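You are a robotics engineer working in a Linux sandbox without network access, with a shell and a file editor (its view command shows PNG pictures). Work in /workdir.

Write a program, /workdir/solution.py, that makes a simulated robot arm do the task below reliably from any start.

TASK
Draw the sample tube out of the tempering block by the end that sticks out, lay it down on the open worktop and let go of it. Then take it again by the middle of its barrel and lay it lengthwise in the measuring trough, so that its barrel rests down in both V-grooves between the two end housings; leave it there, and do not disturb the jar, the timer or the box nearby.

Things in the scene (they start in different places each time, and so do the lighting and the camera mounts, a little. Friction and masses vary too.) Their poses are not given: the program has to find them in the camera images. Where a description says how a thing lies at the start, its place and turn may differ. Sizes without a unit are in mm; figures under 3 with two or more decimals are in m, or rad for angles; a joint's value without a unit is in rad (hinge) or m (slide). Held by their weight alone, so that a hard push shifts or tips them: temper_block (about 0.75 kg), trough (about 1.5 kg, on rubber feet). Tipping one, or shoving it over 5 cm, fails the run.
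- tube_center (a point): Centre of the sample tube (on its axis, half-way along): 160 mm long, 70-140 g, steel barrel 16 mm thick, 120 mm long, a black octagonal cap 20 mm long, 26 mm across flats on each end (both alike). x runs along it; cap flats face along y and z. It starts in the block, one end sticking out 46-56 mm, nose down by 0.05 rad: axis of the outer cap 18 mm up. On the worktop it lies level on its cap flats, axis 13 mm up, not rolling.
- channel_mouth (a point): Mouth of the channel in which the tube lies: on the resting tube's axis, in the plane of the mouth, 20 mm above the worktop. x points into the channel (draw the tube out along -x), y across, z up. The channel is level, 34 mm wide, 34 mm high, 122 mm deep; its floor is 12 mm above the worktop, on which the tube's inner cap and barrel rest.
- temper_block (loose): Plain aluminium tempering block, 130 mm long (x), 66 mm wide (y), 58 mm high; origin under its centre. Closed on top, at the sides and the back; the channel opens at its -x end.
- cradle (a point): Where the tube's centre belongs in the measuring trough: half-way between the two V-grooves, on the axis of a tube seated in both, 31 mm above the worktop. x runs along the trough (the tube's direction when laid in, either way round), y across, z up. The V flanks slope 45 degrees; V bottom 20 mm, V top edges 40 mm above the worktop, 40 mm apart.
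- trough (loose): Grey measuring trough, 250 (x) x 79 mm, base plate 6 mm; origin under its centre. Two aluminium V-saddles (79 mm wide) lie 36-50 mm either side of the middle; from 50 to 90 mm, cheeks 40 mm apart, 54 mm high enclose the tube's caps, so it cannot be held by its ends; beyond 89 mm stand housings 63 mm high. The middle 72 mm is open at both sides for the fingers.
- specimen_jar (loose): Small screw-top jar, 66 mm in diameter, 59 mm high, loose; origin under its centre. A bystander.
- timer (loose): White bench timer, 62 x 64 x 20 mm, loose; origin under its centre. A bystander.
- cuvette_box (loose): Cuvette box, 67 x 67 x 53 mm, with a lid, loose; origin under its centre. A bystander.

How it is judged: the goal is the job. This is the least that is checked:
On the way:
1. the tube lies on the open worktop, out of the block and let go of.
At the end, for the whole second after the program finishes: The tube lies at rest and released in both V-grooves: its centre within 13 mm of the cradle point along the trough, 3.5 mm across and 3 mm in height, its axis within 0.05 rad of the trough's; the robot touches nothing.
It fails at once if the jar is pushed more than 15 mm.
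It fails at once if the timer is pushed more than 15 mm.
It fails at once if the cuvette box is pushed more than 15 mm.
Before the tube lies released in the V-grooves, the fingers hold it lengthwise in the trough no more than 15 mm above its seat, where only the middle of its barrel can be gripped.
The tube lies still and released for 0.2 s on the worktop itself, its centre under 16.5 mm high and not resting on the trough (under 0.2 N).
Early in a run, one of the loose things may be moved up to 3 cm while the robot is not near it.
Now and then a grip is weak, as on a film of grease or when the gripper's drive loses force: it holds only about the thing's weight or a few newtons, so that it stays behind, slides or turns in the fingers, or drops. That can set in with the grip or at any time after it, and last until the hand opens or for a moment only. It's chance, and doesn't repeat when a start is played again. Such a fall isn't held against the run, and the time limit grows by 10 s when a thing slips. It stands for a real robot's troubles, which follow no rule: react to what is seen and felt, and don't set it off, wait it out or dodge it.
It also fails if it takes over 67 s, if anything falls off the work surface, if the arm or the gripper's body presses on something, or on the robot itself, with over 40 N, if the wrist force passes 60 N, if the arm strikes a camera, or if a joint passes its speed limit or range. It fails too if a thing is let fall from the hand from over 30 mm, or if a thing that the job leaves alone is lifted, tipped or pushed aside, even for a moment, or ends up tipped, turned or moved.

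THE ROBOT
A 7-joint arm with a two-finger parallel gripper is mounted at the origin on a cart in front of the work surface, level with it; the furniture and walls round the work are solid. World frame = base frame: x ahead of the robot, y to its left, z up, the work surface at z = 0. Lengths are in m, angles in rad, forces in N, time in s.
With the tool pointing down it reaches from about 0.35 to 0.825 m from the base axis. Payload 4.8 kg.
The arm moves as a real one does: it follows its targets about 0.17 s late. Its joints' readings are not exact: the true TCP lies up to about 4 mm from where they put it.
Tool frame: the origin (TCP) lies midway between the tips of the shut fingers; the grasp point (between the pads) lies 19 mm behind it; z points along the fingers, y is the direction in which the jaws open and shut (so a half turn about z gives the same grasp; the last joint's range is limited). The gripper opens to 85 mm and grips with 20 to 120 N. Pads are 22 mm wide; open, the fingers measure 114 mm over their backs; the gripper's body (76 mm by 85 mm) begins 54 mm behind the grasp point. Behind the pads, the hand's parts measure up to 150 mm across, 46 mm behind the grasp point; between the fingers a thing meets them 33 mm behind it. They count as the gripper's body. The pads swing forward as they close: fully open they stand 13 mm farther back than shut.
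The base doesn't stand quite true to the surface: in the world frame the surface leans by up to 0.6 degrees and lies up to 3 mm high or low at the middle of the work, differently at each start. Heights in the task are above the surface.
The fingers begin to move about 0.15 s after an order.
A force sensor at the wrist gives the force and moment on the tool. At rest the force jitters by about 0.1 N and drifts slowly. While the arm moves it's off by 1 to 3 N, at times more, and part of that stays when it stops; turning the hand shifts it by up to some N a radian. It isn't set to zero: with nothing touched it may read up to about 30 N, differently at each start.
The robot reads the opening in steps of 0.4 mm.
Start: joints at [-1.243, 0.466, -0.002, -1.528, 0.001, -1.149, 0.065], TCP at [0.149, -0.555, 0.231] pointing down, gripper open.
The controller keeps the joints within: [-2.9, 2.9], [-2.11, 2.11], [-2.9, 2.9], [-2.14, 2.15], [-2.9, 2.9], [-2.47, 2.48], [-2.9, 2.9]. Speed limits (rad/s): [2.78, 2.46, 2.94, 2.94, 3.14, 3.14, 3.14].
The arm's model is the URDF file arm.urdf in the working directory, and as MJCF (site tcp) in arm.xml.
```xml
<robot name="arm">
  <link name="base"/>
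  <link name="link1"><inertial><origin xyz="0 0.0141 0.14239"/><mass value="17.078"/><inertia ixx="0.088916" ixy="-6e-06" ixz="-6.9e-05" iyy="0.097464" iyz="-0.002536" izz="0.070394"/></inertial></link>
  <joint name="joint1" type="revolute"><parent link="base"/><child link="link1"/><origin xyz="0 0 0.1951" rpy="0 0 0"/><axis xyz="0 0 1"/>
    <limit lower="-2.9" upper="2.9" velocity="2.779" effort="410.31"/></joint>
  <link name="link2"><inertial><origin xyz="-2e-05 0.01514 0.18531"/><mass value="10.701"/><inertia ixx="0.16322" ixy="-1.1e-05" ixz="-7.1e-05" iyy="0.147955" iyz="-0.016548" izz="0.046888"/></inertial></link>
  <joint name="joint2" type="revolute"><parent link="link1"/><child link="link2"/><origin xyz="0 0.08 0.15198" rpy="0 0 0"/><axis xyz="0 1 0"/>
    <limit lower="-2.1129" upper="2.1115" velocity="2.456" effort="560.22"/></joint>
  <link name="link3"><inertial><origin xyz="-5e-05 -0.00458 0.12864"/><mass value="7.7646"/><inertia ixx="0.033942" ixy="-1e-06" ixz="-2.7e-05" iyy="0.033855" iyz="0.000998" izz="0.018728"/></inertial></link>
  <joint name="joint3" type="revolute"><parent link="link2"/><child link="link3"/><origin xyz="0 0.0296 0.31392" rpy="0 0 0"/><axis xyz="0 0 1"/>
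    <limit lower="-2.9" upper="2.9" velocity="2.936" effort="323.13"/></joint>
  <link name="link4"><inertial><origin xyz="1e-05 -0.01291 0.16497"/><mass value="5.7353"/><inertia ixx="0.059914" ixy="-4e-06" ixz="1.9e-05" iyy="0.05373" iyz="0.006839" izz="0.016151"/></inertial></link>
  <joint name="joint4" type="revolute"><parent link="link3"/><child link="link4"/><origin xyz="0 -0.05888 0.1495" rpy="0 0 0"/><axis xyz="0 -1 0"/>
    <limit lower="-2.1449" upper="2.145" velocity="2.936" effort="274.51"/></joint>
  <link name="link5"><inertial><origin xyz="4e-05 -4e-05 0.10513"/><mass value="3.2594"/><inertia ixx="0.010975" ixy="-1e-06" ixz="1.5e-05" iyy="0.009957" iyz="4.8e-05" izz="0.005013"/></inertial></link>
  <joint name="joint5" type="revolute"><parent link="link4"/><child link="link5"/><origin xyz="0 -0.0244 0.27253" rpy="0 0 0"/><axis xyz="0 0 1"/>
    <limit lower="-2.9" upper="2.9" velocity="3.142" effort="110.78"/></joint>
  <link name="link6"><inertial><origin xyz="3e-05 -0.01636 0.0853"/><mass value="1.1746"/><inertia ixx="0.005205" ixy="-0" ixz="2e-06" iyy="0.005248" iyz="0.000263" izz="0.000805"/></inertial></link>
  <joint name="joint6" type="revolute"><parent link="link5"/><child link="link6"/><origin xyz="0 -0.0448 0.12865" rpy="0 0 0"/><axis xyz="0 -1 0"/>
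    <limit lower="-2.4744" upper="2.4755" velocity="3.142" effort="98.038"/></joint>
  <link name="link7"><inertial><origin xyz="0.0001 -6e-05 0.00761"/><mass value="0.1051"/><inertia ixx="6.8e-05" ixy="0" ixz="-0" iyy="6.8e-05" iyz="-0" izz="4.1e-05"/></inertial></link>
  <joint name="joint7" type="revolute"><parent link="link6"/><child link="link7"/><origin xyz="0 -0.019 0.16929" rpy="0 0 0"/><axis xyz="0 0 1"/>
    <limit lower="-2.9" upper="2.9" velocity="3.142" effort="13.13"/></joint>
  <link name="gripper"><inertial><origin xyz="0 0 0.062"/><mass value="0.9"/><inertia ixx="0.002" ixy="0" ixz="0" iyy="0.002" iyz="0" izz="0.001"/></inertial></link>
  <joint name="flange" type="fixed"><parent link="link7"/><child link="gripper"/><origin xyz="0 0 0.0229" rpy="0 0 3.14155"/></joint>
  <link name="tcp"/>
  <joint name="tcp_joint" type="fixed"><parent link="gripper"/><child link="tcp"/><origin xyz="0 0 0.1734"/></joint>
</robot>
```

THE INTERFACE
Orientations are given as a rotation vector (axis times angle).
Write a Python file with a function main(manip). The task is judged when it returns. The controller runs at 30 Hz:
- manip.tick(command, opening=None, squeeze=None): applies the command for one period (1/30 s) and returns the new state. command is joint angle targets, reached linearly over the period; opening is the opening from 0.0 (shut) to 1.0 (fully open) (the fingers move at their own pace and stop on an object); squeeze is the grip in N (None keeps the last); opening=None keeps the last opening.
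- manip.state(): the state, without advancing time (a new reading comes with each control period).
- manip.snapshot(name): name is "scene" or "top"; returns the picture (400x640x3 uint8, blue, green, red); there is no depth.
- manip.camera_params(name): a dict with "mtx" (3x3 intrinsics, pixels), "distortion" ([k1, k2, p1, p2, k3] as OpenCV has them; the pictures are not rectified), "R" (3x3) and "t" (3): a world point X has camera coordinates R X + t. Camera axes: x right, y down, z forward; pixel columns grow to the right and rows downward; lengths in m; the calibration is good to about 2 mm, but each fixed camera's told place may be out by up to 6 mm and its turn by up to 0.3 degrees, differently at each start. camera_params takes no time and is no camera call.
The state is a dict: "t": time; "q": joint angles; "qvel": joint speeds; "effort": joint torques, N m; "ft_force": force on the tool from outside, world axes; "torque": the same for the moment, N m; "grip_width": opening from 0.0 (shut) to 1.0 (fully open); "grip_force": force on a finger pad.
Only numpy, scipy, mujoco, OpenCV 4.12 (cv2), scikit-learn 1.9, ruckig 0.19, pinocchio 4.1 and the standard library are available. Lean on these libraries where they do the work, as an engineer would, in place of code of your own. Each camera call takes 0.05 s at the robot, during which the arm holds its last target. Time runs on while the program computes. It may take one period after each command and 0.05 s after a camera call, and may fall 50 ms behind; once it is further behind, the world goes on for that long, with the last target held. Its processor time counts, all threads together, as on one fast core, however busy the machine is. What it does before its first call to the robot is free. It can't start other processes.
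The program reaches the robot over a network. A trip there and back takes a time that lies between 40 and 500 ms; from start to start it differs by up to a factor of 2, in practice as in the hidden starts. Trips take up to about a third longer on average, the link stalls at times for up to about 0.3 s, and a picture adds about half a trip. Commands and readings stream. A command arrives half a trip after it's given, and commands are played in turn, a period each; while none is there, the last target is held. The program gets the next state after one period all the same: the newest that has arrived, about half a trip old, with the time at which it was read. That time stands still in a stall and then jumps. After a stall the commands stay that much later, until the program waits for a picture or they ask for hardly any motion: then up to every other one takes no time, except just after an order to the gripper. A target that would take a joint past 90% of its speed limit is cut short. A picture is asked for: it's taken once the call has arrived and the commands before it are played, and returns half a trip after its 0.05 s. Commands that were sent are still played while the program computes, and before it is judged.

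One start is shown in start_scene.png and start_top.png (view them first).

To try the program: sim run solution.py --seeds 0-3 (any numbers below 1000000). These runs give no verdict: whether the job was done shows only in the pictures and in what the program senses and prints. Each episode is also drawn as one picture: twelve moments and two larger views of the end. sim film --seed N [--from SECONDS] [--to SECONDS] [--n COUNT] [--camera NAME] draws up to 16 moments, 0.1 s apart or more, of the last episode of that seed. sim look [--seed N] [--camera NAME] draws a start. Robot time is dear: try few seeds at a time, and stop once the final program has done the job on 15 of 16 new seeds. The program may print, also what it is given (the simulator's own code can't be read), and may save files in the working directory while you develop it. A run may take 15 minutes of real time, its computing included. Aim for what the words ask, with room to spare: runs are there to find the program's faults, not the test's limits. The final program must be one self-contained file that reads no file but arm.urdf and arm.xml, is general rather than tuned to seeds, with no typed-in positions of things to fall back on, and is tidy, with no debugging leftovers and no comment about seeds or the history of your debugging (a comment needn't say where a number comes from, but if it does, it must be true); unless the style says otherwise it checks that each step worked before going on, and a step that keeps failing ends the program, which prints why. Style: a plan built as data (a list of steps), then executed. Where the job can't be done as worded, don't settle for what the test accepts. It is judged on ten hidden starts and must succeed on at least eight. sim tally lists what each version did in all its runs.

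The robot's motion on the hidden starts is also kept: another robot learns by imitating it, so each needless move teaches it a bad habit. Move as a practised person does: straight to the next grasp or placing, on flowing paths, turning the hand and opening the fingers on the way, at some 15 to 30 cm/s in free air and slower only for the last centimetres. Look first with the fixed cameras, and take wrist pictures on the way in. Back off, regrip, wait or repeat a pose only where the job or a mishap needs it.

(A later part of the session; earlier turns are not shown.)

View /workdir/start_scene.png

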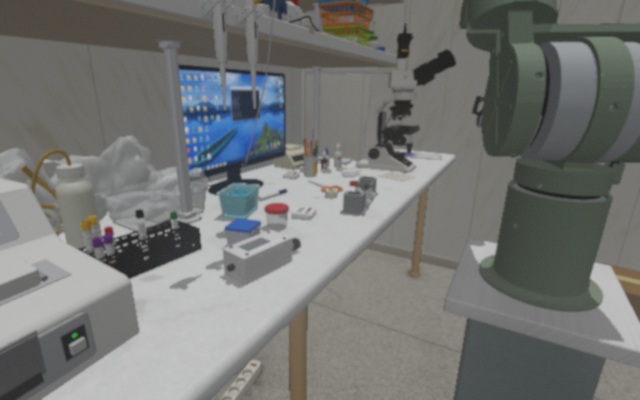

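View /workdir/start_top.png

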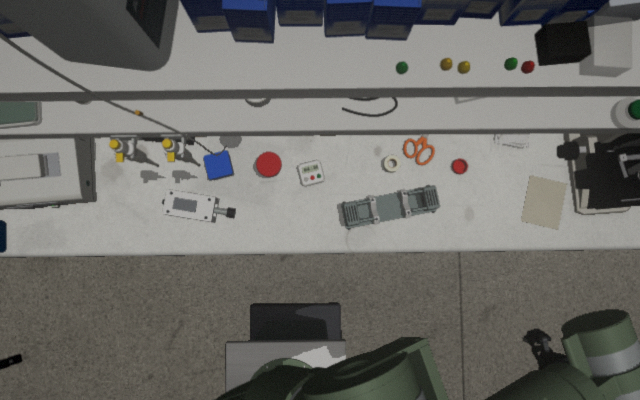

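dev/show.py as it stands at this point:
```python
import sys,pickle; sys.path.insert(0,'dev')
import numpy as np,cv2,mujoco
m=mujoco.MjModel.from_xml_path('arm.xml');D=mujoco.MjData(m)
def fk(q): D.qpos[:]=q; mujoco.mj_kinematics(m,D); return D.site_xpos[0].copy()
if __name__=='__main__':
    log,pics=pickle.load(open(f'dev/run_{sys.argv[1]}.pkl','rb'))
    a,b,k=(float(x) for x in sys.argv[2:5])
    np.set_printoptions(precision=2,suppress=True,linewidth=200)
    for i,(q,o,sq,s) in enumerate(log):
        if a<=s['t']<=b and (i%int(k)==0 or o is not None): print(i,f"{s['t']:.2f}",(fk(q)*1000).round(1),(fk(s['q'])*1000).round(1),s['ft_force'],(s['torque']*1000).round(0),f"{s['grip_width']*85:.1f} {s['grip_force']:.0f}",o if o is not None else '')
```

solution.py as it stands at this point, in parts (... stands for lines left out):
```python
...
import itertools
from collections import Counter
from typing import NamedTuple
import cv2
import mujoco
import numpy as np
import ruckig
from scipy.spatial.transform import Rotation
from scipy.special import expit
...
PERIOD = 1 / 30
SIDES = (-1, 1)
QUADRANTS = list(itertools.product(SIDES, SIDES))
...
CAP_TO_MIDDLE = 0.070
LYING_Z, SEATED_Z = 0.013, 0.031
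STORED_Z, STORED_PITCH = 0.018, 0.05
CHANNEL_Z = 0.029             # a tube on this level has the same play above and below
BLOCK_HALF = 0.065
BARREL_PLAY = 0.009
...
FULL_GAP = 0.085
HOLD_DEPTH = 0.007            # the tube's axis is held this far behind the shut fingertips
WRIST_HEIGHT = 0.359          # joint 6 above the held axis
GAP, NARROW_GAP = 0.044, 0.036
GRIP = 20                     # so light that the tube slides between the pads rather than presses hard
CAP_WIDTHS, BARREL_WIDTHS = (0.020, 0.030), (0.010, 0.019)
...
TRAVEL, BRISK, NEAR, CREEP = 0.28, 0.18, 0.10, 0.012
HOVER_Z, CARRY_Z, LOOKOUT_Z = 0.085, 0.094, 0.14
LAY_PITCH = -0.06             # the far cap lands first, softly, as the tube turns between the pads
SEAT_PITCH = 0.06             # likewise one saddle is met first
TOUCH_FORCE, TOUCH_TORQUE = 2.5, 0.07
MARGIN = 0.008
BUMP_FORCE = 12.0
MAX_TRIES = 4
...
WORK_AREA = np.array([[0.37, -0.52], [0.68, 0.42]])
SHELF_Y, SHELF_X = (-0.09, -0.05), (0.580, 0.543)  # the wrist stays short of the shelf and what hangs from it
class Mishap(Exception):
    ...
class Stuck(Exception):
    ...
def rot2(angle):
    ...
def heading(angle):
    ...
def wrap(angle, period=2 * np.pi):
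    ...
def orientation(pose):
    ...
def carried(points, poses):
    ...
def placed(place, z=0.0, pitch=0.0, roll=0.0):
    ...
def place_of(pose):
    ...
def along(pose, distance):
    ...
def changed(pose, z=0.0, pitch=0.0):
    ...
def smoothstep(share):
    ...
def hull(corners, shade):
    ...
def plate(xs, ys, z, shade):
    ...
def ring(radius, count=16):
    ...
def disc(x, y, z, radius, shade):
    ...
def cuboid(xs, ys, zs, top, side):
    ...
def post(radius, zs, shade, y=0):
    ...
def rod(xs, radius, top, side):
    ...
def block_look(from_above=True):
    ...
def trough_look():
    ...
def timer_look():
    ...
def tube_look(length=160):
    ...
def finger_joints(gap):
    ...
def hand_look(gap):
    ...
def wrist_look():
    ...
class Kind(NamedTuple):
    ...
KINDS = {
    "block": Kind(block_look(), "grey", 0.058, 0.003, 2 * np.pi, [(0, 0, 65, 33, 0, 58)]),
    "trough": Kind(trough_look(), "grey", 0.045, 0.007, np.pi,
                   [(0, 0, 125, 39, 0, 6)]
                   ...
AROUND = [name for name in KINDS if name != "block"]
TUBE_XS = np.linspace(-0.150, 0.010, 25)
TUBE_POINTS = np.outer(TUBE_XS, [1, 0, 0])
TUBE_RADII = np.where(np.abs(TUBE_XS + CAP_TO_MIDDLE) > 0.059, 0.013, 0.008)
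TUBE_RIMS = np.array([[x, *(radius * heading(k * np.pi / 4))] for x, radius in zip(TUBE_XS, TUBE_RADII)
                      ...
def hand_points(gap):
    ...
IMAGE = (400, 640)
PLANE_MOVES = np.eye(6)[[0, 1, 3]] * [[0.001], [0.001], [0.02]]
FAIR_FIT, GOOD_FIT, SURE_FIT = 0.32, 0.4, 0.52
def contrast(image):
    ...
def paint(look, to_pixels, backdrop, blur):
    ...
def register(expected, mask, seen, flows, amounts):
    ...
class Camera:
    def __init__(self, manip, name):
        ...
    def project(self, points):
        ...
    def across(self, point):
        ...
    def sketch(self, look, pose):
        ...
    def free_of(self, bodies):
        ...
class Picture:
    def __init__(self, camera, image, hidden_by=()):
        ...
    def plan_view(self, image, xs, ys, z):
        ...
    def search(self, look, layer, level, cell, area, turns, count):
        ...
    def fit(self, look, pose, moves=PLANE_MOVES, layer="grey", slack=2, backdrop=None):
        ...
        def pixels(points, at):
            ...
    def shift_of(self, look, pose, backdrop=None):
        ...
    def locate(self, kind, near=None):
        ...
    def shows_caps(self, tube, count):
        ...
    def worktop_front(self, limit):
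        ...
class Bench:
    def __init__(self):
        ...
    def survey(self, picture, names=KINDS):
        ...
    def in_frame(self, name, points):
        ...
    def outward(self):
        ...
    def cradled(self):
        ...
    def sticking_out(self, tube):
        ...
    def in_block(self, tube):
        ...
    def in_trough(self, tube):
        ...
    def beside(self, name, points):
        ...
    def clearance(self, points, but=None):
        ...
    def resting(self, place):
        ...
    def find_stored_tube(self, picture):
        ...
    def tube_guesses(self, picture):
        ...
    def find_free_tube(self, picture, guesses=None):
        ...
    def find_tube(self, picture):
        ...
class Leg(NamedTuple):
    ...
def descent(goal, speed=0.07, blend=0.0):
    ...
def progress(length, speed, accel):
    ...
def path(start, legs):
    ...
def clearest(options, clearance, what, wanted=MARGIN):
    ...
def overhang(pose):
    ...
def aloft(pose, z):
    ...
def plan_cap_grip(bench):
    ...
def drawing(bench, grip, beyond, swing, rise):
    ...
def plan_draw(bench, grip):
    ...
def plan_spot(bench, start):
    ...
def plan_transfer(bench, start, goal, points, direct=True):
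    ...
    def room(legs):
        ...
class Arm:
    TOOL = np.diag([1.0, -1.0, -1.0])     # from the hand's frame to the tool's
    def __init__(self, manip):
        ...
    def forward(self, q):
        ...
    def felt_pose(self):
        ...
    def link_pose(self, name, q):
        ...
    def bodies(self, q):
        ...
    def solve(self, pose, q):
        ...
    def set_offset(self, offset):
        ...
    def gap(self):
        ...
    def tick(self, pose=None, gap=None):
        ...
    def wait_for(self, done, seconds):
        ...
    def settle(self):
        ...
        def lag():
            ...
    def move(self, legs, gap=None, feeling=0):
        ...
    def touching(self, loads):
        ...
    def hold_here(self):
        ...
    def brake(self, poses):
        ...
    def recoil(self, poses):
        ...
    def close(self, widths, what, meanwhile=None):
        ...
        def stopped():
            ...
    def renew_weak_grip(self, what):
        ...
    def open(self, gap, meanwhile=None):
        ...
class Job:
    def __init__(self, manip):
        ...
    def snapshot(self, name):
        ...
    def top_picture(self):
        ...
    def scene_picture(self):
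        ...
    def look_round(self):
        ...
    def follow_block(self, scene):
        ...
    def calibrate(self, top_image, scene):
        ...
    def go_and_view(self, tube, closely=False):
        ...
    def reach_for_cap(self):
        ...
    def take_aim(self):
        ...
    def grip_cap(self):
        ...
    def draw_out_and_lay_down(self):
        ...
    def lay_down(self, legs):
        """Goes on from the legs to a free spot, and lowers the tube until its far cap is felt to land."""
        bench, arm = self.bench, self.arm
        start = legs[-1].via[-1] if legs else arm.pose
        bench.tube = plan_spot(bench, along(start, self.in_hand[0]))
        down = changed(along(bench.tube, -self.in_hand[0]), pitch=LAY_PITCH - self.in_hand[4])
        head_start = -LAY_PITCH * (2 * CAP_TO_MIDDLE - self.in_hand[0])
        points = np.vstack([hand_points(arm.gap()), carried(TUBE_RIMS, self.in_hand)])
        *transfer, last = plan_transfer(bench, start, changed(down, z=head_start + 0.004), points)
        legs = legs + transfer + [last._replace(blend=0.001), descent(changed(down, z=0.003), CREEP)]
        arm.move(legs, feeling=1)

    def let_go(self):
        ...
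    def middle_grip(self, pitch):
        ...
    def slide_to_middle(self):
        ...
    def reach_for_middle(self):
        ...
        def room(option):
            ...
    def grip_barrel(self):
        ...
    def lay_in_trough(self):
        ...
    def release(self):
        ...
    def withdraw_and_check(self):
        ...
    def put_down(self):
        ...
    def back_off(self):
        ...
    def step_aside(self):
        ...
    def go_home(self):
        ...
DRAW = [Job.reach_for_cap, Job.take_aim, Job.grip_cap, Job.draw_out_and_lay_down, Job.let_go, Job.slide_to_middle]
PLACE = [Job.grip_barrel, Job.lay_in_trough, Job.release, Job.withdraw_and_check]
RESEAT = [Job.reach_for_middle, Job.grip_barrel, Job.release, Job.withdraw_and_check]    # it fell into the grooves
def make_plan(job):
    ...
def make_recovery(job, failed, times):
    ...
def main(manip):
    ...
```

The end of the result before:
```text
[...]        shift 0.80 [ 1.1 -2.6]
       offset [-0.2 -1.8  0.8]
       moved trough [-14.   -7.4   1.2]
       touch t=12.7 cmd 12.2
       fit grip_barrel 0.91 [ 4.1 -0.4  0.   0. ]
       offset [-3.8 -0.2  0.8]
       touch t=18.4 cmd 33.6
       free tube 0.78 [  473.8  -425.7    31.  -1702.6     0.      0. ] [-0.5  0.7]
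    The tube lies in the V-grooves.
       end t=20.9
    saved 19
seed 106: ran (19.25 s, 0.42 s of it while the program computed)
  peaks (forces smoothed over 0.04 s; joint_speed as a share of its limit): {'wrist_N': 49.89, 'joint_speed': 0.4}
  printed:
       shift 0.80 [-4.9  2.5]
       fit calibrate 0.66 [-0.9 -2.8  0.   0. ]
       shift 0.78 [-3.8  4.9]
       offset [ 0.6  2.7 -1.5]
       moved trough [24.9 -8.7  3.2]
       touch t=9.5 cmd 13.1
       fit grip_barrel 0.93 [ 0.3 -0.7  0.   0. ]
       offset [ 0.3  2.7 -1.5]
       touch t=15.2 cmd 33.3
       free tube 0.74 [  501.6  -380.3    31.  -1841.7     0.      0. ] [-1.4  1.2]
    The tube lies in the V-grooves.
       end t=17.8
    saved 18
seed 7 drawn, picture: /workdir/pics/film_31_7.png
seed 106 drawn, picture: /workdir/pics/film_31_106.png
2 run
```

```bash
cd /workdir && python dev/show.py 18 5.6 8.0 6; python dev/show.py 18 8.0 9.9 1; echo; python dev/show.py 19 10.6 13.0 2
```

```text
143 5.75 [434.2   2.    9.5] [434.6   2.   10.2] [ 1.51 -1.97  1.41] [  0. -18. -31.] 44.2 0 0.0
144 5.94 [434.2   2.    9.5] [434.8   2.1  10.2] [ 1.57 -2.12  1.54] [  1. -22. -27.] 44.2 0 
150 6.14 [434.2   2.    9.5] [434.8   2.1  10.2] [ 1.41 -2.24  2.49] [  7.  -3. -21.] 25.2 24 
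156 6.34 [434.1  -1.8   9.6] [434.6   2.    9.9] [ 2.09 -2.33  3.44] [ 15. -91. -48.] 25.2 24 
162 6.54 [433.1 -20.2  11.8] [434.3   1.1   9.5] [ 1.24 -1.32  4.  ] [206. -27. -34.] 25.2 24 
168 6.74 [432.2 -40.   14.9] [433.7 -16.2   9.7] [ 2.13 -1.97  1.07] [ 41. -27. -24.] 25.2 24 
174 6.94 [431.9 -59.9  18. ] [431.  -37.   11.9] [ 1.23 -2.17  0.87] [-49.  -3. -31.] 25.2 24 
180 7.14 [431.6 -79.8  21.1] [432.2 -56.9  17.5] [ 0.8  -2.23  0.8 ] [-26. -16. -20.] 25.2 24 
186 7.34 [431.2 -99.7  24.2] [431.9 -76.7  20.8] [ 1.51 -1.7   0.83] [-17. -26. -25.] 25.2 24 
192 7.54 [ 430.9 -119.6   27.3] [430.8 -96.9  23.5] [ 2.37 -1.74  0.63] [  0. -32. -30.] 25.2 24 
198 7.74 [ 430.7 -129.8   28.4] [ 430.1 -116.6   26.8] [ 2.37 -1.38 -0.  ] [  5. -26. -26.] 25.2 24 
204 7.94 [ 430.7 -129.9   22.7] [ 429.4 -128.6   28.6] [ 0.59 -1.76  0.47] [ -4.   6. -36.] 25.2 24 
206 8.01 [ 430.7 -129.9   20.3] [ 430.8 -129.4   28.8] [ 1.43 -1.78  0.65] [ 19. -17. -23.] 25.2 24 
207 8.04 [ 430.7 -129.9   19.3] [ 431.5 -129.6   28.7] [ 1.69 -1.74  1.02] [ 27. -34. -25.] 25.2 24 
208 8.07 [ 430.7 -129.9   18.4] [ 432.1 -129.8   28.5] [ 1.77 -1.85  0.48] [ 35. -36. -24.] 25.2 24 
209 8.11 [ 430.7 -129.9   17.8] [ 432.6 -130.1   28. ] [ 2.06 -1.82 -0.02] [ 25. -32. -28.] 25.2 24 
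210 8.14 [ 430.7 -129.9   17.3] [ 432.8 -130.3   27.1] [ 1.98 -1.44  0.7 ] [ 22. -36. -26.] 25.2 24 
211 8.18 [ 430.7 -129.9   16.9] [ 432.8 -130.6   26. ] [ 2.27 -1.62  0.77] [ 25. -35. -23.] 25.2 24 
212 8.21 [ 430.7 -129.9   16.5] [ 432.5 -130.9   24.6] [ 1.84 -2.03  0.37] [ 29. -38. -24.] 25.2 24 
213 8.24 [ 430.7 -129.9   16. ] [ 432.1 -131.1   23. ] [ 0.92 -0.95  0.62] [ 26. -27. -29.] 25.2 24 
214 8.28 [ 430.7 -129.9   15.6] [ 431.5 -131.2   21.4] [ 1.39 -1.39  0.21] [ 25. -29. -33.] 25.2 24 
215 8.31 [ 430.7 -129.9   15.2] [ 430.9 -131.4   19.8] [ 2.08 -2.09  0.59] [ 28. -25. -33.] 25.2 24 
216 8.34 [ 430.7 -129.9   14.8] [ 430.3 -131.5   18.3] [ 1.97 -2.05 -0.11] [ 29. -23. -24.] 25.2 24 
217 8.38 [ 430.7 -129.9   14.4] [ 429.8 -131.6   17.1] [ 1.86 -1.87 -0.47] [ 26. -18. -28.] 25.2 24 
218 8.41 [ 430.7 -129.9   14. ] [ 429.4 -131.6   16.1] [ 2.   -2.13 -0.02] [ 30. -22. -30.] 25.2 24 
219 8.44 [ 430.7 -129.9   13.6] [ 429.3 -131.7   15.4] [ 1.69 -1.65  0.37] [ 36. -20. -29.] 25.2 24 
220 8.47 [ 430.7 -129.9   13.2] [ 429.3 -131.8   14.9] [ 1.48 -1.9   0.35] [ 32. -21. -29.] 25.2 24 
221 8.51 [ 430.7 -129.9   12.8] [ 429.4 -131.9   14.6] [ 1.57 -2.24  0.  ] [ 30. -25. -27.] 25.2 24 
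222 8.54 [ 430.7 -129.9   12.4] [ 429.6 -131.9   14.4] [ 1.26 -2.29 -0.01] [ 14. -25. -24.] 25.2 24 
223 8.57 [ 430.7 -129.9   12. ] [ 429.9 -131.8   14.3] [ 1.54 -2.56 -0.14] [ 32. -21. -28.] 25.2 24 
224 8.61 [ 430.7 -129.9   11.6] [ 430.2 -131.6   14.3] [ 1.2  -2.55  0.07] [ 28. -23. -17.] 25.2 24 
225 8.64 [ 430.7 -129.9   11.2] [ 430.5 -131.3   14.2] [ 1.74 -2.18  0.08] [ 36. -23. -22.] 25.2 24 
226 8.68 [ 430.7 -129.9   10.8] [ 430.8 -131.    14.1] [ 1.55 -2.01  0.36] [ 41. -25. -30.] 25.2 24 
227 8.71 [ 430.7 -129.9   10.4] [ 431.  -130.8   13.9] [ 1.74 -1.69  0.57] [ 48. -24. -22.] 25.2 24 
228 8.74 [ 430.7 -129.9   10. ] [ 431.2 -130.7   13.6] [ 1.64 -2.14  0.75] [ 42. -24. -21.] 25.2 24 
229 8.78 [ 430.7 -129.9    9.6] [ 431.3 -130.5   13.3] [ 1.64 -2.22  0.94] [ 52. -26. -22.] 25.2 24 
230 8.81 [ 430.7 -129.9    9.2] [ 431.3 -130.4   12.9] [ 1.64 -2.08  0.83] [ 66. -24. -23.] 25.2 24 
231 8.84 [ 430.7 -129.9    8.8] [ 431.3 -130.2   12.4] [ 1.57 -2.46  1.11] [ 72. -31. -18.] 25.2 24 
232 8.88 [ 430.7 -129.9    8.4] [ 431.2 -130.2   11.9] [ 1.57 -2.1   1.34] [ 85. -34. -31.] 25.2 24 
233 8.91 [ 430.7 -129.9    8. ] [ 431.1 -130.1   11.4] [ 1.36 -2.29  0.95] [106. -45. -38.] 25.2 24 
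234 8.94 [ 430.7 -129.9    7.6] [ 431.  -130.1   10.8] [ 1.64 -2.24  1.16] [116. -49. -42.] 25.2 24 
235 8.97 [ 430.7 -129.9    7.2] [ 431.  -130.    10.3] [ 1.75 -1.88  1.14] [135. -47. -42.] 25.2 24 
236 9.01 [ 430.7 -129.9    6.8] [ 430.9 -130.     9.8] [ 1.47 -2.05  1.76] [145. -55. -43.] 25.2 24 
237 9.04 [ 430.7 -129.9    6.4] [ 430.8 -130.     9.3] [ 1.38 -2.55  2.14] [156. -43. -39.] 25.2 24 
238 9.07 [ 430.7 -129.9    6. ] [ 430.7 -130.     8.8] [ 1.08 -2.81  2.15] [157.  64.  33.] 25.2 24 
239 9.11 [ 430.7 -129.9    5.6] [ 430.7 -130.     8.4] [ 1.47 -2.4   2.39] [203. -11.   0.] 25.2 23 
240 9.14 [ 430.7 -129.9    5.2] [ 430.7 -130.     7.9] [ 1.44 -2.45  2.56] [238.  40.  20.] 25.2 23 
241 9.18 [ 430.7 -129.9    4.8] [ 430.7 -130.     7.6] [ 1.37 -2.62  2.59] [213.  34.  14.] 25.2 23 
242 9.21 [ 430.7 -129.9    4.4] [ 430.7 -129.9    7.2] [ 1.51 -2.13  2.68] [216.  37.  23.] 25.2 23 
243 9.24 [ 430.7 -129.9    4. ] [ 430.8 -129.9    6.8] [ 1.39 -2.27  2.43] [208.  37.  19.] 25.2 23 
244 9.28 [ 430.7 -129.9    3.6] [ 430.8 -129.9    6.5] [ 1.13 -2.21  2.56] [241.  62.  30.] 25.2 23 
245 9.31 [ 430.7 -129.9    3.2] [ 430.9 -129.9    6.1] [ 1.18 -2.03  2.43] [221.  33.  16.] 25.2 23 
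246 9.34 [ 430.7 -129.9    2.8] [ 430.9 -129.9    5.8] [ 1.11 -2.15  2.13] [204.  28.   3.] 25.2 23 
247 9.38 [ 430.7 -129.9    2.4] [ 431.  -129.9    5.4] [ 1.2  -2.56  2.44] [204.  41.  26.] 25.2 23 
248 9.41 [ 430.7 -129.9    2. ] [ 431.  -129.9    5. ] [ 1.4  -2.43  2.73] [232.  37.  14.] 25.2 23 
249 9.44 [ 430.7 -129.9    1.6] [ 431.  -129.9    4.7] [-0.77 -0.08 19.24] [266. 495. -31.] 25.2 25 
250 9.47 [ 430.7 -129.9    4.7] [ 431.  -130.     4.4] [ 1.46  3.55 41.57] [453.  47.  51.] 25.2 28 
251 9.51 [ 430.7 -129.9    4.7] [ 431.1 -130.1    4.2] [-0.87  4.56 45.87] [521. 198.  36.] 25.2 28 0.5176470588235293
252 9.70 [ 430.7 -129.9    4.7] [ 431.3 -130.4    3.7] [ 2.4   2.87 47.33] [  91. -188.   59.] 25.2 29 
253 9.73 [ 430.7 -129.9    4.7] [ 430.9 -130.3    3.6] [ 0.55 -1.88  0.32] [ 71.  57. -36.] 28.6 0 
254 9.77 [ 430.7 -129.9    4.7] [ 430.8 -130.3    3.5] [ 1.28 -1.44  0.77] [ 86.  12. -33.] 33.4 0 
255 9.80 [ 430.7 -129.9    4.7] [ 430.6 -130.3    3.5] [ 1.79 -1.74  1.53] [ 69. -34. -26.] 38.6 0 
256 9.83 [ 430.7 -129.9    4.7] [ 430.4 -130.3    3.5] [ 1.72 -2.15  1.21] [ 54. -19. -26.] 43.1 0 
257 9.87 [ 430.7 -129.9    4.7] [ 430.4 -130.3    3.4] [ 1.69 -2.1   1.03] [ 68. -19. -22.] 43.8 0 
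258 9.90 [ 430.7 -129.6    4.7] [ 430.4 -130.3    3.4] [ 1.59 -2.11  1.22] [ 71. -27. -29.] 43.8 0 

284 10.64 [ 448.1 -180.6   30.6] [ 450.8 -180.5   47.1] [ 1.98 -9.5   1.73] [-199.  -78.   13.] 25.2 23 
286 10.71 [ 448.1 -180.6   26.6] [ 449.7 -180.3   42.3] [ 1.22 -8.91  0.78] [-192.  -72.   17.] 25.2 23 
288 10.78 [ 448.1 -180.6   23.5] [ 449.1 -180.2   37.6] [ 2.3  -9.89  0.48] [-194.  -76.   22.] 25.2 23 
290 10.84 [ 448.1 -180.6   21.3] [ 448.8 -180.2   32.9] [ 2.07 -9.43  1.16] [-189.  -86.   16.] 25.2 23 
292 10.91 [ 448.1 -180.6   19.9] [ 448.5 -180.1   28.6] [ 2.43 -9.22  0.07] [-187.  -88.   18.] 25.2 23 
294 10.97 [ 448.1 -180.6   19.1] [ 448.1 -180.    24.7] [ 3.37 -9.55 -0.67] [-190.  -83.   22.] 25.2 23 
296 11.04 [ 448.1 -180.6   18.4] [ 447.7 -179.9   21.8] [ 2.93 -8.78  0.01] [-185.  -81.   18.] 25.2 23 
298 11.11 [ 448.1 -180.6   17.6] [ 447.6 -179.9   19.9] [ 2.73 -9.33 -0.81] [-189.  -77.   16.] 25.2 23 
300 11.18 [ 448.1 -180.6   16.8] [ 447.8 -179.9   18.9] [ 2.55 -9.45  0.22] [-191.  -79.   18.] 25.2 23 
302 11.24 [ 448.1 -180.6   16. ] [ 448.3 -180.    18.6] [ 2.53 -9.77  0.45] [-191.  -87.   15.] 25.2 23 
304 11.31 [ 448.1 -180.6   15.2] [ 448.8 -180.2   18.5] [  2.65 -10.     0.45] [-190.  -78.   17.] 25.2 23 
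306 11.37 [ 448.1 -180.6   14.4] [ 449.1 -180.2   18.2] [ 2.72 -9.56  0.03] [-193.  -87.   15.] 25.2 23 
308 11.37 [ 448.1 -180.6   14. ] [ 449.1 -180.2   18.2] [ 2.72 -9.56  0.03] [-193.  -87.   15.] 25.2 23 
310 11.37 [ 448.1 -180.6   14. ] [ 449.1 -180.2   18.2] [ 2.72 -9.56  0.03] [-193.  -87.   15.] 25.2 23 
312 11.37 [ 448.1 -180.6   14. ] [ 449.1 -180.2   18.2] [ 2.72 -9.56  0.03] [-193.  -87.   15.] 25.2 23 
314 11.64 [ 448.1 -180.6   14. ] [ 448.1 -180.2   14.7] [ 2.81 -9.48  0.53] [-177.  -95.    9.] 25.2 23 
316 11.71 [ 448.1 -180.6   13.2] [ 447.9 -180.3   14.4] [ 2.6  -9.65  0.51] [-164.  -99.   15.] 25.2 23 
318 11.78 [ 448.1 -180.6   12.4] [ 447.9 -180.4   14.4] [ 2.54 -9.8   0.23] [-165.  -82.   32.] 25.2 23 
320 11.84 [ 448.1 -180.6   11.6] [ 448.2 -180.5   14.4] [ 2.78 -9.86  0.18] [-167.  -82.   20.] 25.2 23 
322 11.91 [ 448.1 -180.6   10.8] [ 448.4 -180.6   14.4] [ 2.58 -9.49  0.51] [-162.  -77.   27.] 25.2 23 
324 11.93 [ 448.1 -180.6   10. ] [ 448.5 -180.6   14.4] [ 2.9  -9.7   0.41] [-167.  -77.   28.] 25.2 23 
326 12.04 [ 448.1 -180.6   10. ] [ 448.8 -180.7   13.8] [ 2.73 -9.47  0.26] [-159.  -79.   23.] 25.2 23 
328 12.11 [ 448.1 -180.6    9.2] [ 448.9 -180.7   13.1] [ 2.69 -9.56  0.81] [-152.  -82.   23.] 25.2 23 
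330 12.18 [ 448.1 -180.6    8.4] [ 448.8 -180.6   12.1] [ 2.78 -9.78  0.94] [-149. -134.   14.] 25.2 23 
332 12.24 [ 448.1 -180.6    7.6] [ 448.2 -180.5   10.9] [ 3.24 -9.42  1.34] [ -98. -189.  -18.] 25.2 23 
334 12.31 [ 448.1 -180.6    6.8] [ 447.6 -180.3    9.9] [ 3.01 -9.8   1.2 ] [ -83. -200.  -27.] 25.2 23 
336 12.38 [ 448.1 -180.6    6. ] [ 447.5 -180.3    9.2] [ 2.68 -9.92  1.61] [-110. -155.   -9.] 25.2 23 
338 12.44 [ 448.1 -180.6    5.2] [ 447.7 -180.3    8.6] [  2.07 -10.05   1.64] [ -66. -103.   37.] 25.2 23 
340 12.51 [ 448.1 -180.6    4.4] [ 448.  -180.4    8. ] [ 2.03 -9.88  1.91] [-22. -72.  55.] 25.2 23 
342 12.57 [ 448.1 -180.6    3.6] [ 448.2 -180.4    7.4] [  2.21 -10.07   1.91] [ -4. -68.  68.] 25.2 23 
344 12.64 [ 448.1 -180.6    2.8] [ 448.4 -180.5    6.7] [ 2.46 -9.32  1.66] [ 17. -88.  58.] 25.2 20 
346 12.71 [ 448.1 -180.6    2. ] [ 448.5 -180.5    6.1] [-0.34 -3.1  34.42] [666. 811.   5.] 25.2 24 
348 12.78 [ 448.1 -180.6    6.1] [ 448.6 -180.7    5.6] [ 0.34 -4.98 43.58] [ 61. 737. 108.] 25.2 25 0.5176470588235293
```

```bash
cd /workdir && sed -i 's/descent(changed(down, z=0.003), CREEP)/descent(changed(down, z=0.004), CREEP)/' solution.py && sed -n '1,62p;/^class Bench/,/^class Job/p' solution.py
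```

```text
"""Draws the sample tube out of the tempering block, lays it on the worktop, takes it again by
the middle of its barrel and lays it in the measuring trough.

Things are found by painting simple models of them and fitting these to the camera pictures.
The arm is fitted in the same way, which takes out the errors of the cameras and the joints.
The job is a list of steps (make_plan); after a mishap the list is made anew from a fresh look.

A place is (x, y, yaw) and a pose is (x, y, z, yaw, pitch, roll), both as the top camera has them.
The hand's pose is that of the point where it holds the tube's axis, x along the tube, z up.
The tube's pose is that of the centre of its leading cap, x pointing away from the barrel.
"""
import itertools
from collections import Counter
from typing import NamedTuple

import cv2
import mujoco
import numpy as np
import ruckig
from scipy.spatial.transform import Rotation
from scipy.special import expit

cv2.setNumThreads(1)

PERIOD = 1 / 30
SIDES = (-1, 1)
QUADRANTS = list(itertools.product(SIDES, SIDES))

# The tube, the block and the trough.
CAP_TO_MIDDLE = 0.070
LYING_Z, SEATED_Z = 0.013, 0.031
STORED_Z, STORED_PITCH = 0.018, 0.05
CHANNEL_Z = 0.029             # a tube on this level has the same play above and below
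BLOCK_HALF = 0.065
BARREL_PLAY = 0.009

# The hand.
FULL_GAP = 0.085
HOLD_DEPTH = 0.007            # the tube's axis is held this far behind the shut fingertips
WRIST_HEIGHT = 0.359          # joint 6 above the held axis
GAP, NARROW_GAP = 0.044, 0.036
GRIP = 20                     # so light that the tube slides between the pads rather than presses hard
CAP_WIDTHS, BARREL_WIDTHS = (0.020, 0.030), (0.010, 0.019)

# The motion.
TRAVEL, BRISK, NEAR, CREEP = 0.28, 0.18, 0.10, 0.012
HOVER_Z, CARRY_Z, LOOKOUT_Z = 0.085, 0.094, 0.14
LAY_PITCH = -0.06             # the far cap lands first, softly, as the tube turns between the pads
SEAT_PITCH = 0.06             # likewise one saddle is met first
TOUCH_FORCE, TOUCH_TORQUE = 2.5, 0.07
MARGIN = 0.008
BUMP_FORCE = 12.0
MAX_TRIES = 4

# The work cell.
WORK_AREA = np.array([[0.37, -0.52], [0.68, 0.42]])
SHELF_Y, SHELF_X = (-0.09, -0.05), (0.580, 0.543)  # the wrist stays short of the shelf and what hangs from it


class Mishap(Exception):
    """A step did not work, and a new try may."""

class Bench:
    def __init__(self):
        self.places = {}
        self.tube = None
        self.front = None

    def survey(self, picture, names=KINDS):
        """Finds the things, or follows them from where they were; one that is hidden keeps its place."""
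        for name in names:
            score, place = picture.locate(KINDS[name], self.places.get(name))
            if score > (SURE_FIT if name in self.places else GOOD_FIT):
                self.places[name] = place
            elif name not in self.places:
                raise Stuck(f"the {name} is not to be seen")
        if self.front is None:
            self.front = picture.worktop_front(min(self.places[name][0] for name in ("block", "trough")) - 0.02)

    def in_frame(self, name, points):
        place = self.places[name]
        return (points[..., :2] - place[:2]) @ rot2(place[2])

    def outward(self):
        """The yaw in which the tube is drawn."""
        return wrap(self.places["block"][2] + np.pi)

    def cradled(self):
        """The pose of the tube when it is seated in the trough."""
        x, y, yaw = self.places["trough"]
        return along(placed([x, y, wrap(yaw - self.outward(), np.pi) + self.outward()], SEATED_Z), CAP_TO_MIDDLE)

    def sticking_out(self, tube):
        """How far the leading end of the tube stands out beyond the plane of the mouth."""
        return -self.in_frame("block", tube)[0] - BLOCK_HALF + 0.010

    def in_block(self, tube):
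        x, y = self.in_frame("block", along(tube, -0.150))
        return -BLOCK_HALF - 0.003 < x < BLOCK_HALF and abs(y) < 0.017

    def in_trough(self, tube):
        x, y = self.in_frame("trough", along(tube, -CAP_TO_MIDDLE))
        return abs(x) < 0.011 and abs(y) < 0.005 and abs(wrap(tube[3] - self.places["trough"][2], np.pi)) < 0.05

    def beside(self, name, points):
        """For each solid of a thing: the level distance of the points from it, and its height."""
        solids = np.array(KINDS[name].solids) / 1000
        excess = np.abs(self.in_frame(name, points)[..., None, :] - solids[:, :2]) - solids[:, 2:4] + solids[:, 4:5]
        distance = np.linalg.norm(np.maximum(excess, 0), axis=-1) + np.minimum(excess.max(-1), 0) - solids[:, 4]
        return distance, solids[:, 5]

    def clearance(self, points, but=None):
        """The least distance from the points to the things; negative within one."""
        points = points.reshape(-1, 3)
        least = 0.05
        for name in self.places.keys() - {but}:
            near = points[(np.abs(self.in_frame(name, points)) < [0.15, 0.06]).all(1) & (points[:, 2] < 0.09)]
            level, height = self.beside(name, near)
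            above = near[:, 2:] - height
            outside = np.hypot(np.maximum(level, 0), np.maximum(above, 0))
            least = (outside + np.minimum(np.maximum(level, above), 0)).min(initial=least)
        return least

    def resting(self, place):
        """The tube at a place, sunk as far as what is under it allows."""
        tube = placed(place)
        if self.in_trough(tube):
            return placed(place, SEATED_Z)
        points = carried(TUBE_POINTS, tube)
        floor = TUBE_RADII.copy()
        for name in self.places:
            level, height = self.beside(name, points)
            if name == "block" and self.in_block(tube):
                height = np.array([0.012])
            floor = np.maximum(floor, TUBE_RADII + np.where(level < 0.003, height, 0).max(1))
        slopes = np.linspace(-0.5, 0.5, 101)
        middles = (floor - np.outer(slopes, TUBE_XS + CAP_TO_MIDDLE)).max(1)
        best = np.argmin(middles + 1e-3 * np.abs(slopes))
        return placed(place, middles[best] + slopes[best] * CAP_TO_MIDDLE, -np.arctan(slopes[best]))

    def find_stored_tube(self, picture):
        """Looks for the end that sticks out of the block. Returns the agreement and the tube's pose."""
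        block, outward = self.places["block"], self.outward()
        lane = block[:2] + np.outer([0.105, 0.200], heading(outward))
        area = np.array([lane.min(0) - 0.015, lane.max(0) + 0.015])
        place = picture.search(tube_look(40), "grey", STORED_Z, 0.003, area, [outward], 1)[0]
        length = self.sticking_out(placed(place))
        look = tube_look(np.clip(1000 * length - 12, 25, 135))
        if length < 0.075:
            score, tube = picture.fit(look, placed(place, STORED_Z, STORED_PITCH), PLANE_MOVES[:2])
        else:
            score, tube = picture.fit(look, self.resting(place))
        return score * (self.in_block(tube) and picture.shows_caps(tube, 1)), tube

    def tube_guesses(self, picture):
        """Poses at which a free tube may lie: in the V-grooves, about the trough, anywhere."""
        yield self.cradled()
        centred = [(corners + [CAP_TO_MIDDLE, 0, 0], shade) for corners, shade in tube_look()]
        turns = self.outward() + np.arange(-1.6, 1.6, 0.08)
        for area in (WORK_AREA, self.places["trough"][:2] + [[-0.08, -0.16], [0.08, 0.16]]):
            for place in picture.search(centred, "grey", 0.02, 0.004, area, turns, 4):
                if self.beside("block", place)[0].min() > 0.03:
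                    yield along(placed(place, 0.025), CAP_TO_MIDDLE)

    def find_free_tube(self, picture, guesses=None):
        """Looks for the whole tube. Returns the agreement and the tube's pose."""
        backdrop = picture.camera.sketch(trough_look(), placed(self.places["trough"]))
        best = 0.0, None
        for guess in guesses or self.tube_guesses(picture):
            _, tube = picture.fit(tube_look(), guess, slack=3, backdrop=backdrop)
            score, tube = picture.fit(tube_look(), self.resting(place_of(tube)), backdrop=backdrop)
            if score > best[0] and picture.shows_caps(tube, 2):
                best = score, tube
            if best[0] > 0.68:
                break
        return best

    def find_tube(self, picture):
        """A tube lying before the mouth can pass for a stored one, so once it has been handled the
        whole tube is looked for first."""
        finders = [self.find_stored_tube, self.find_free_tube]
        for find in finders if self.tube is None else reversed(finders):
            score, tube = find(picture)
            if score > SURE_FIT:
                return tube
        raise Mishap("the tube is not to be seen")


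# ---------------------------------------------------------------- paths

class Leg(NamedTuple):
    via: np.ndarray       # one pose, or several to be passed in turn
    speed: float
    blend: float = 0.0    # the next leg sets in this far before the end
    accel: float = 0.7


def descent(goal, speed=0.07, blend=0.0):
    """A leg that brakes gently: the shoulder overshoots and then sticks if it is stopped short."""
    return Leg(goal, speed, blend, accel=0.2)


def progress(length, speed, accel):
    """The distance covered after each period of a jerk-limited move from rest to rest."""
    request, move = ruckig.InputParameter(1), ruckig.Trajectory(1)
    request.current_position, request.target_position = [0.0], [length]
    request.max_velocity, request.max_acceleration, request.max_jerk = [speed], [accel], [7 * accel]
    ruckig.Ruckig(1).calculate(request, move)
    times = np.minimum(np.arange(1, move.duration / PERIOD + 1) * PERIOD, move.duration)
    return np.array([move.at_time(time)[0][0] for time in times])


def path(start, legs):
    """One pose per period. The legs overlap in time, which rounds the corners between them."""
    moves, begin, at = [], 0, start
    for leg in legs:
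        via = np.vstack([at, leg.via])
        steps = np.diff(via, axis=0)
        lengths = np.maximum(np.linalg.norm(steps[:, :3], axis=1), 0.2 * np.abs(steps[:, 3:]).max(1))
        marks = np.r_[0, np.cumsum(lengths + 1e-6)]
        covered = progress(marks[-1], leg.speed, leg.accel)
        moves.append((begin, np.array([np.interp(covered, marks, column) for column in via.T]).T - at))
        begin += int(np.searchsorted(covered, marks[-1] - leg.blend - 1e-9))
        at = via[-1]
    ticks = np.arange(max(first + len(move) for first, move in moves))
    return start + sum(move[np.clip(ticks - first, 0, len(move) - 1)] * (ticks >= first)[:, None]
                       for first, move in moves)


def clearest(options, clearance, what, wanted=MARGIN):
    """The first of the options with room to spare, or else the one with the most room."""
    room, best = -np.inf, None
    for option in options:
        value = clearance(option)
        if value >= wanted:
            return option
        if value > room + 0.001:
            room, best = value, option
    if room < 0:
        raise Stuck(f"there is no room to {what}")
    return best


def overhang(pose):
    """How far the wrist and its motor reach too close to the shelf, for one pose of the hand or several."""
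    x, y = (pose[..., :2] + WRIST_HEIGHT * orientation(pose)[..., :2, 2]).T
    motor = 0.147 * np.maximum(0, -np.sin(np.arctan2(y, x) + 0.07)) + 0.052
    return np.maximum(x + motor - np.interp(y, SHELF_Y, SHELF_X), 0)


def aloft(pose, z):
    """The pose at another height, with the roll towards the robot that keeps the wrist clear of the shelf."""
    upright = placed(place_of(pose), z, pose[4])
    return upright - [0, 0, 0, 0, 0, np.sin(pose[3]) * overhang(upright) / WRIST_HEIGHT]


def plan_cap_grip(bench):
    """The hand's pose on the cap and its gap, leaning away from a thing that stands close."""
    upright = changed(bench.tube, pitch=-STORED_PITCH)
    lean = aloft(upright, upright[2])[5]
    options = [(upright + [0, 0, 0, 0, 0, roll], gap) for roll in (lean, max(lean, 0.1), 0.18, 0.25)
               for gap in (GAP, NARROW_GAP)]
    return clearest(options, lambda option: bench.clearance(carried(hand_points(option[1]), option[0]), "block"),
                    "grip the cap")


def drawing(bench, grip, beyond, swing, rise):
    """The hand's poses while the inner cap runs down the middle of the channel to some way beyond the
    mouth, and the tube takes on the pitch for laying it down. The outer cap swings aside and rises
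    by the given shares of what the barrel's play allows."""
    outward = bench.outward()
    start = bench.sticking_out(bench.tube) - 0.150
    pulls = np.linspace(start, 0.010 + beyond, 30)[1:]
    share = (pulls - start) / (pulls[-1] - start)
    freedom = np.minimum(BARREL_PLAY / np.maximum(-pulls, 1e-3), 0.33)
    pitches = -rise * freedom if rise else np.interp(share, (0.25, 1), (bench.tube[4], LAY_PITCH))
    inner = np.zeros((len(pulls), 6))
    inner[:, :2] = bench.places["block"][:2] + np.outer(BLOCK_HALF + pulls, heading(outward))
    inner[:, 2:5] = np.c_[np.full(len(pulls), CHANNEL_Z), outward + swing * freedom, pitches]
    hands = along(inner, 2 * CAP_TO_MIDDLE) + [0, 0, 0, 0, grip[4] - bench.tube[4], grip[5]]
    level = grip + np.outer(pulls - start, np.r_[heading(outward), 0, 0, 0, 0])
    return level + (hands - level) * smoothstep((pulls - start) / min(0.04, pulls[-1] - start))[:, None]


def plan_draw(bench, grip):
    """The leg that draws the tube: straight if the lane is free, else bending round or over what is in it."""
    tube = carried(TUBE_RIMS, np.r_[0, 0, 0, 0, bench.tube[4] - grip[4], 0])
    points = np.vstack([hand_points(0.026), tube])
    bends = [(0, 0)] + [(side * share, rise * share) for share in (0.3, 0.5, 0.75, 1.0)
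                        for side, rise in ((-1, 0), (1, 0), (0, 1), (-1, 1), (1, 1))]
    options = (Leg(drawing(bench, grip, beyond, *bend), 0.06 if any(bend) else NEAR, 0.003)
               for bend in bends for beyond in (0.018, 0.013, 0.008))
    return clearest(options, lambda leg: bench.clearance(carried(points, leg.via), "block"), "draw the tube out")


def plan_spot(bench, start):
    """The tube's nearest pose on the worktop between block and trough at which both grips have room."""
    pitch = LAY_PITCH - STORED_PITCH
    hand = carried(hand_points(GAP), np.r_[0, 0, 0, 0, pitch, 0])
    points = np.vstack([TUBE_RIMS] + [hand - [back, 0, 0] for back in (0, 0.035, CAP_TO_MIDDLE)])
    shifts = np.array(list(itertools.product(np.arange(-0.3, 0.26, 0.01), np.arange(-0.12, 0.121, 0.01),
                                             (0, -0.2, 0.2, -0.4, 0.4, 0.8, 1.2, 1.57))))
    shifts = shifts[np.argsort(np.linalg.norm(shifts * [1, 1, 0.15], axis=1))]
    spots = np.zeros((len(shifts), 6))
    spots[:, :2] = start[:2] + shifts[:, :2] @ rot2(start[3]).T
    spots[:, 2], spots[:, 3] = LYING_Z, start[3] + shifts[:, 2]
    axes = carried(TUBE_POINTS[::4], spots)
    ys = sorted(bench.places[name][1] for name in ("block", "trough"))
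    fits = ((axes[..., :2] > [bench.front + 0.025, ys[0]]) & (axes[..., :2] < [SHELF_X[1], ys[1]])).all((1, 2))
    for back in (0, CAP_TO_MIDDLE):
        fits[fits] = overhang(changed(along(spots[fits], -back), pitch=pitch)) < 0.008
    for name in bench.places:
        fits[fits] = bench.beside(name, axes[fits])[0].min((1, 2)) > 0.006
    return clearest(spots[fits], lambda spot: bench.clearance(carried(points, spot)), "lay the tube down",
                    wanted=MARGIN - 0.001)


def plan_transfer(bench, start, goal, points, direct=True):
    """Legs to a goal: straight if that is clear, else up, across and down, as round as there is room for."""
    ends = min(bench.clearance(carried(points, pose)) for pose in ((start, goal) if direct else (start,)))
    options = [[descent(goal)]] if direct else []
    for z, share in itertools.product((CARRY_Z, LOOKOUT_Z), (0.85, 0.6, 0.4, 0.15)):
        options.append([Leg(aloft(start, max(start[2], z)), BRISK, share * max(z - start[2], 0)),
                        Leg(aloft(goal, CARRY_Z), TRAVEL, 0.015), descent(goal)])

    def room(legs):
        return bench.clearance(carried(points, path(start, legs[:2])[::2]))

    return clearest(options, room, "carry the tube", wanted=min(1.5 * MARGIN, ends - 0.001))


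# ---------------------------------------------------------------- the arm

class Arm:
    TOOL = np.diag([1.0, -1.0, -1.0])     # from the hand's frame to the tool's

    def __init__(self, manip):
        self.manip = manip
        self.model = mujoco.MjModel.from_xml_path("arm.xml")
        self.data = mujoco.MjData(self.model)
        self.offset = np.zeros(3)         # from the top camera's frame to that of the joints' readings
        self.state = manip.state()
        self.fresh = True                 # whether the last period brought a new state
        self.unloaded = self.state["ft_force"].copy()
        self.holding = None               # the least and most width of what the fingers hold
        self.held_at = None               # where the hand last was with the tube in it
        self.q = np.array(self.state["q"], float)
        self.pose = self.felt_pose()

    def forward(self, q):
        self.data.qpos[:] = q
        mujoco.mj_kinematics(self.model, self.data)
        frame = self.data.site_xmat[0].reshape(3, 3) @ self.TOOL
        return self.data.site_xpos[0] + HOLD_DEPTH * frame[:, 2], frame

    def felt_pose(self):
        point, frame = self.forward(self.state["q"])
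        return np.r_[point - self.offset, Rotation.from_matrix(frame).as_euler("ZYX")]

    def link_pose(self, name, q):
        self.forward(q)
        body = self.data.body(name)
        return np.r_[body.xpos, Rotation.from_matrix(body.xmat.reshape(3, 3)).as_euler("ZYX")]

    def bodies(self, q):
        """Convex bodies round the forearm, the wrist, the hand's shaft and its knuckles."""
        parts = [("link5", post(60, (-220, 66), 1)),
                 ("link6", hull([(u, y, v) for y in (-38, 134) for u, v in ring(55)], 1)),
                 ("link6", post(43, (0, 290), 1, y=-19)),
                 ("gripper", cuboid((-20, 20), (-72, 72), (55, 130), 1, 1))]
        return [carried(look[0][0], self.link_pose(name, q)) for name, look in parts]

    def solve(self, pose, q):
        """The joint angles for a pose. Joint 3 stays at zero, except that it swings the elbow out as
        joint 4 nears its limit in a short reach."""
        point, frame = pose[:3] + self.offset, orientation(pose)
        jacobian = np.zeros((7, 7))
        for _ in range(40):
            at, turned = self.forward(q)
            folded = (-2.06 - q[3]) / 0.015
            error = np.r_[point - at, Rotation.from_matrix(frame @ turned.T).as_rotvec(),
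                          -0.15 * np.logaddexp(0, folded) - q[2]]
            if np.abs(error).max() < 2e-5:
                break
            mujoco.mj_comPos(self.model, self.data)
            mujoco.mj_jac(self.model, self.data, jacobian[:3], jacobian[3:6], at, self.model.site_bodyid[0])
            jacobian[6, 2:4] = 1, -0.15 / 0.015 * expit(folded)
            step = np.linalg.solve(jacobian, error)
            q = q + step / max(1, np.abs(step).max() / 0.3)
        if np.abs(error).max() > 1e-3 or (np.abs(q) > self.model.jnt_range[:, 1] - 0.015).any():
            raise Stuck("the hand's path is out of the arm's reach")
        return q

    def set_offset(self, offset):
        self.pose = self.pose + np.r_[self.offset - offset, 0, 0, 0]
        self.offset = offset

    def gap(self):
        return self.state["grip_width"] * FULL_GAP

    def tick(self, pose=None, gap=None):
        if pose is not None:
            self.q, self.pose = self.solve(pose, self.q), pose
        before = self.state["t"]
        self.state = self.manip.tick(self.q, opening=None if gap is None else gap / FULL_GAP, squeeze=GRIP)
        self.fresh = self.state["t"] > before

    def wait_for(self, done, seconds):
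        for _ in range(round(seconds / PERIOD)):
            if done():
                return True
            self.tick()
        return done()

    def settle(self):
        """Waits until the arm has caught up with its target."""
        def lag():
            return np.linalg.norm((self.felt_pose() - self.pose)[:3])

        self.wait_for(lambda: np.abs(self.state["qvel"]).max() < 0.03 and lag() < 0.002, 1.5)
        if lag() > 0.006:
            raise Mishap("the hand did not reach its target")

    def move(self, legs, gap=None, feeling=0):
        """Follows the legs, setting the gap on the way. A bump is a mishap, and so is the loss of what is
        held. On the last legs, as many as feeling says, the hand stops at the first touch."""
        if self.pose[2] > HOVER_Z - 0.01 and not self.holding:
            self.unloaded = self.state["ft_force"].copy()
        poses, loads, least_load = path(self.pose, legs), [], np.inf
        feel_from = len(path(self.pose, legs[:-feeling])) if feeling else np.inf
        for index, pose in enumerate(poses):
            self.tick(pose, gap if index == 0 else None)
            if self.holding and self.gap() < self.holding[0]:
                self.holding = None
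                self.brake(poses[index:])
                raise Mishap("the tube slipped out of the fingers")
            if self.holding:
                self.held_at = self.felt_pose()
            loads.append([self.state["ft_force"] / TOUCH_FORCE, self.state["torque"] / TOUCH_TORQUE])
            if index >= feel_from and self.touching(loads):
                return self.hold_here()
            load = np.linalg.norm(self.state["ft_force"] - self.unloaded)
            least_load = min(least_load, load)
            if load > least_load + BUMP_FORCE:
                self.recoil(poses[:index + 1])
                raise Mishap("the hand bumped into something")
            if index >= feel_from:
                self.wait_for(lambda: self.fresh, 0.5)

    def touching(self, loads):
        """Whether the load has jumped; the sensor is noisier while the arm moves fast."""
        jumps = np.linalg.norm(loads[-2:] - np.median(loads[-14:-4], axis=0), axis=2).max(1)
        noise = 1 + np.abs(self.state["qvel"]).max() / 0.15
        return jumps.min() > noise or jumps[-1] > 2 * noise

    def hold_here(self):
        """Takes back what the target has run on below the hand."""
        self.tick(changed(self.pose, z=max(self.felt_pose()[2] - self.pose[2], 0)))

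    def brake(self, poses):
        """Slows to a stop along the poses ahead, opening the fingers and staying above the fallen tube."""
        floor = self.felt_pose()[2]
        for index in np.cumsum(np.linspace(0.9, 0.1, 7)):
            pose = np.array([np.interp(index, np.arange(len(poses)), column) for column in poses.T])
            pose[2] = max(pose[2], min(floor, self.pose[2] + 0.003))
            self.tick(pose, NARROW_GAP)

    def recoil(self, poses):
        """Goes back along the poses passed, to a little before where the hand has got to."""
        reached = np.argmin(np.linalg.norm(poses[:, :3] - self.felt_pose()[:3], axis=1))
        for pose in np.linspace(self.pose, poses[max(reached - 2, 0)], 5)[1:]:
            self.tick(pose)
        self.settle()

    def close(self, widths, what, meanwhile=None):
        """Shuts the fingers and checks that they have stopped on something of the right width."""
        start, gaps = self.gap(), [np.inf] * 2

        def stopped():
            if self.fresh:
                gaps.append(self.gap())
            return gaps[-1] < start - 0.003 and gaps[-3] - gaps[-1] < 0.0005

        self.tick(gap=0.0)
        if meanwhile:
            meanwhile()
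        self.wait_for(stopped, 2.0)
        if not widths[0] < self.gap() < widths[1]:
            raise Mishap(f"the fingers closed to {1000 * self.gap():.0f} mm, not on {what}")
        self.holding, self.held_at = widths, self.felt_pose()

    def renew_weak_grip(self, what):
        """Grips afresh if the fingers have lost their force."""
        if self.state["grip_force"] < GRIP / 2:
            widths = self.holding
            self.open(self.gap() + 0.010)
            self.close(widths, what)

    def open(self, gap, meanwhile=None):
        self.holding = None
        self.tick(gap=gap)
        if meanwhile:
            meanwhile()
        if not self.wait_for(lambda: self.gap() > gap - 0.003, 2.0):
            raise Mishap("the fingers did not open")


# ---------------------------------------------------------------- the steps

class Job:
```

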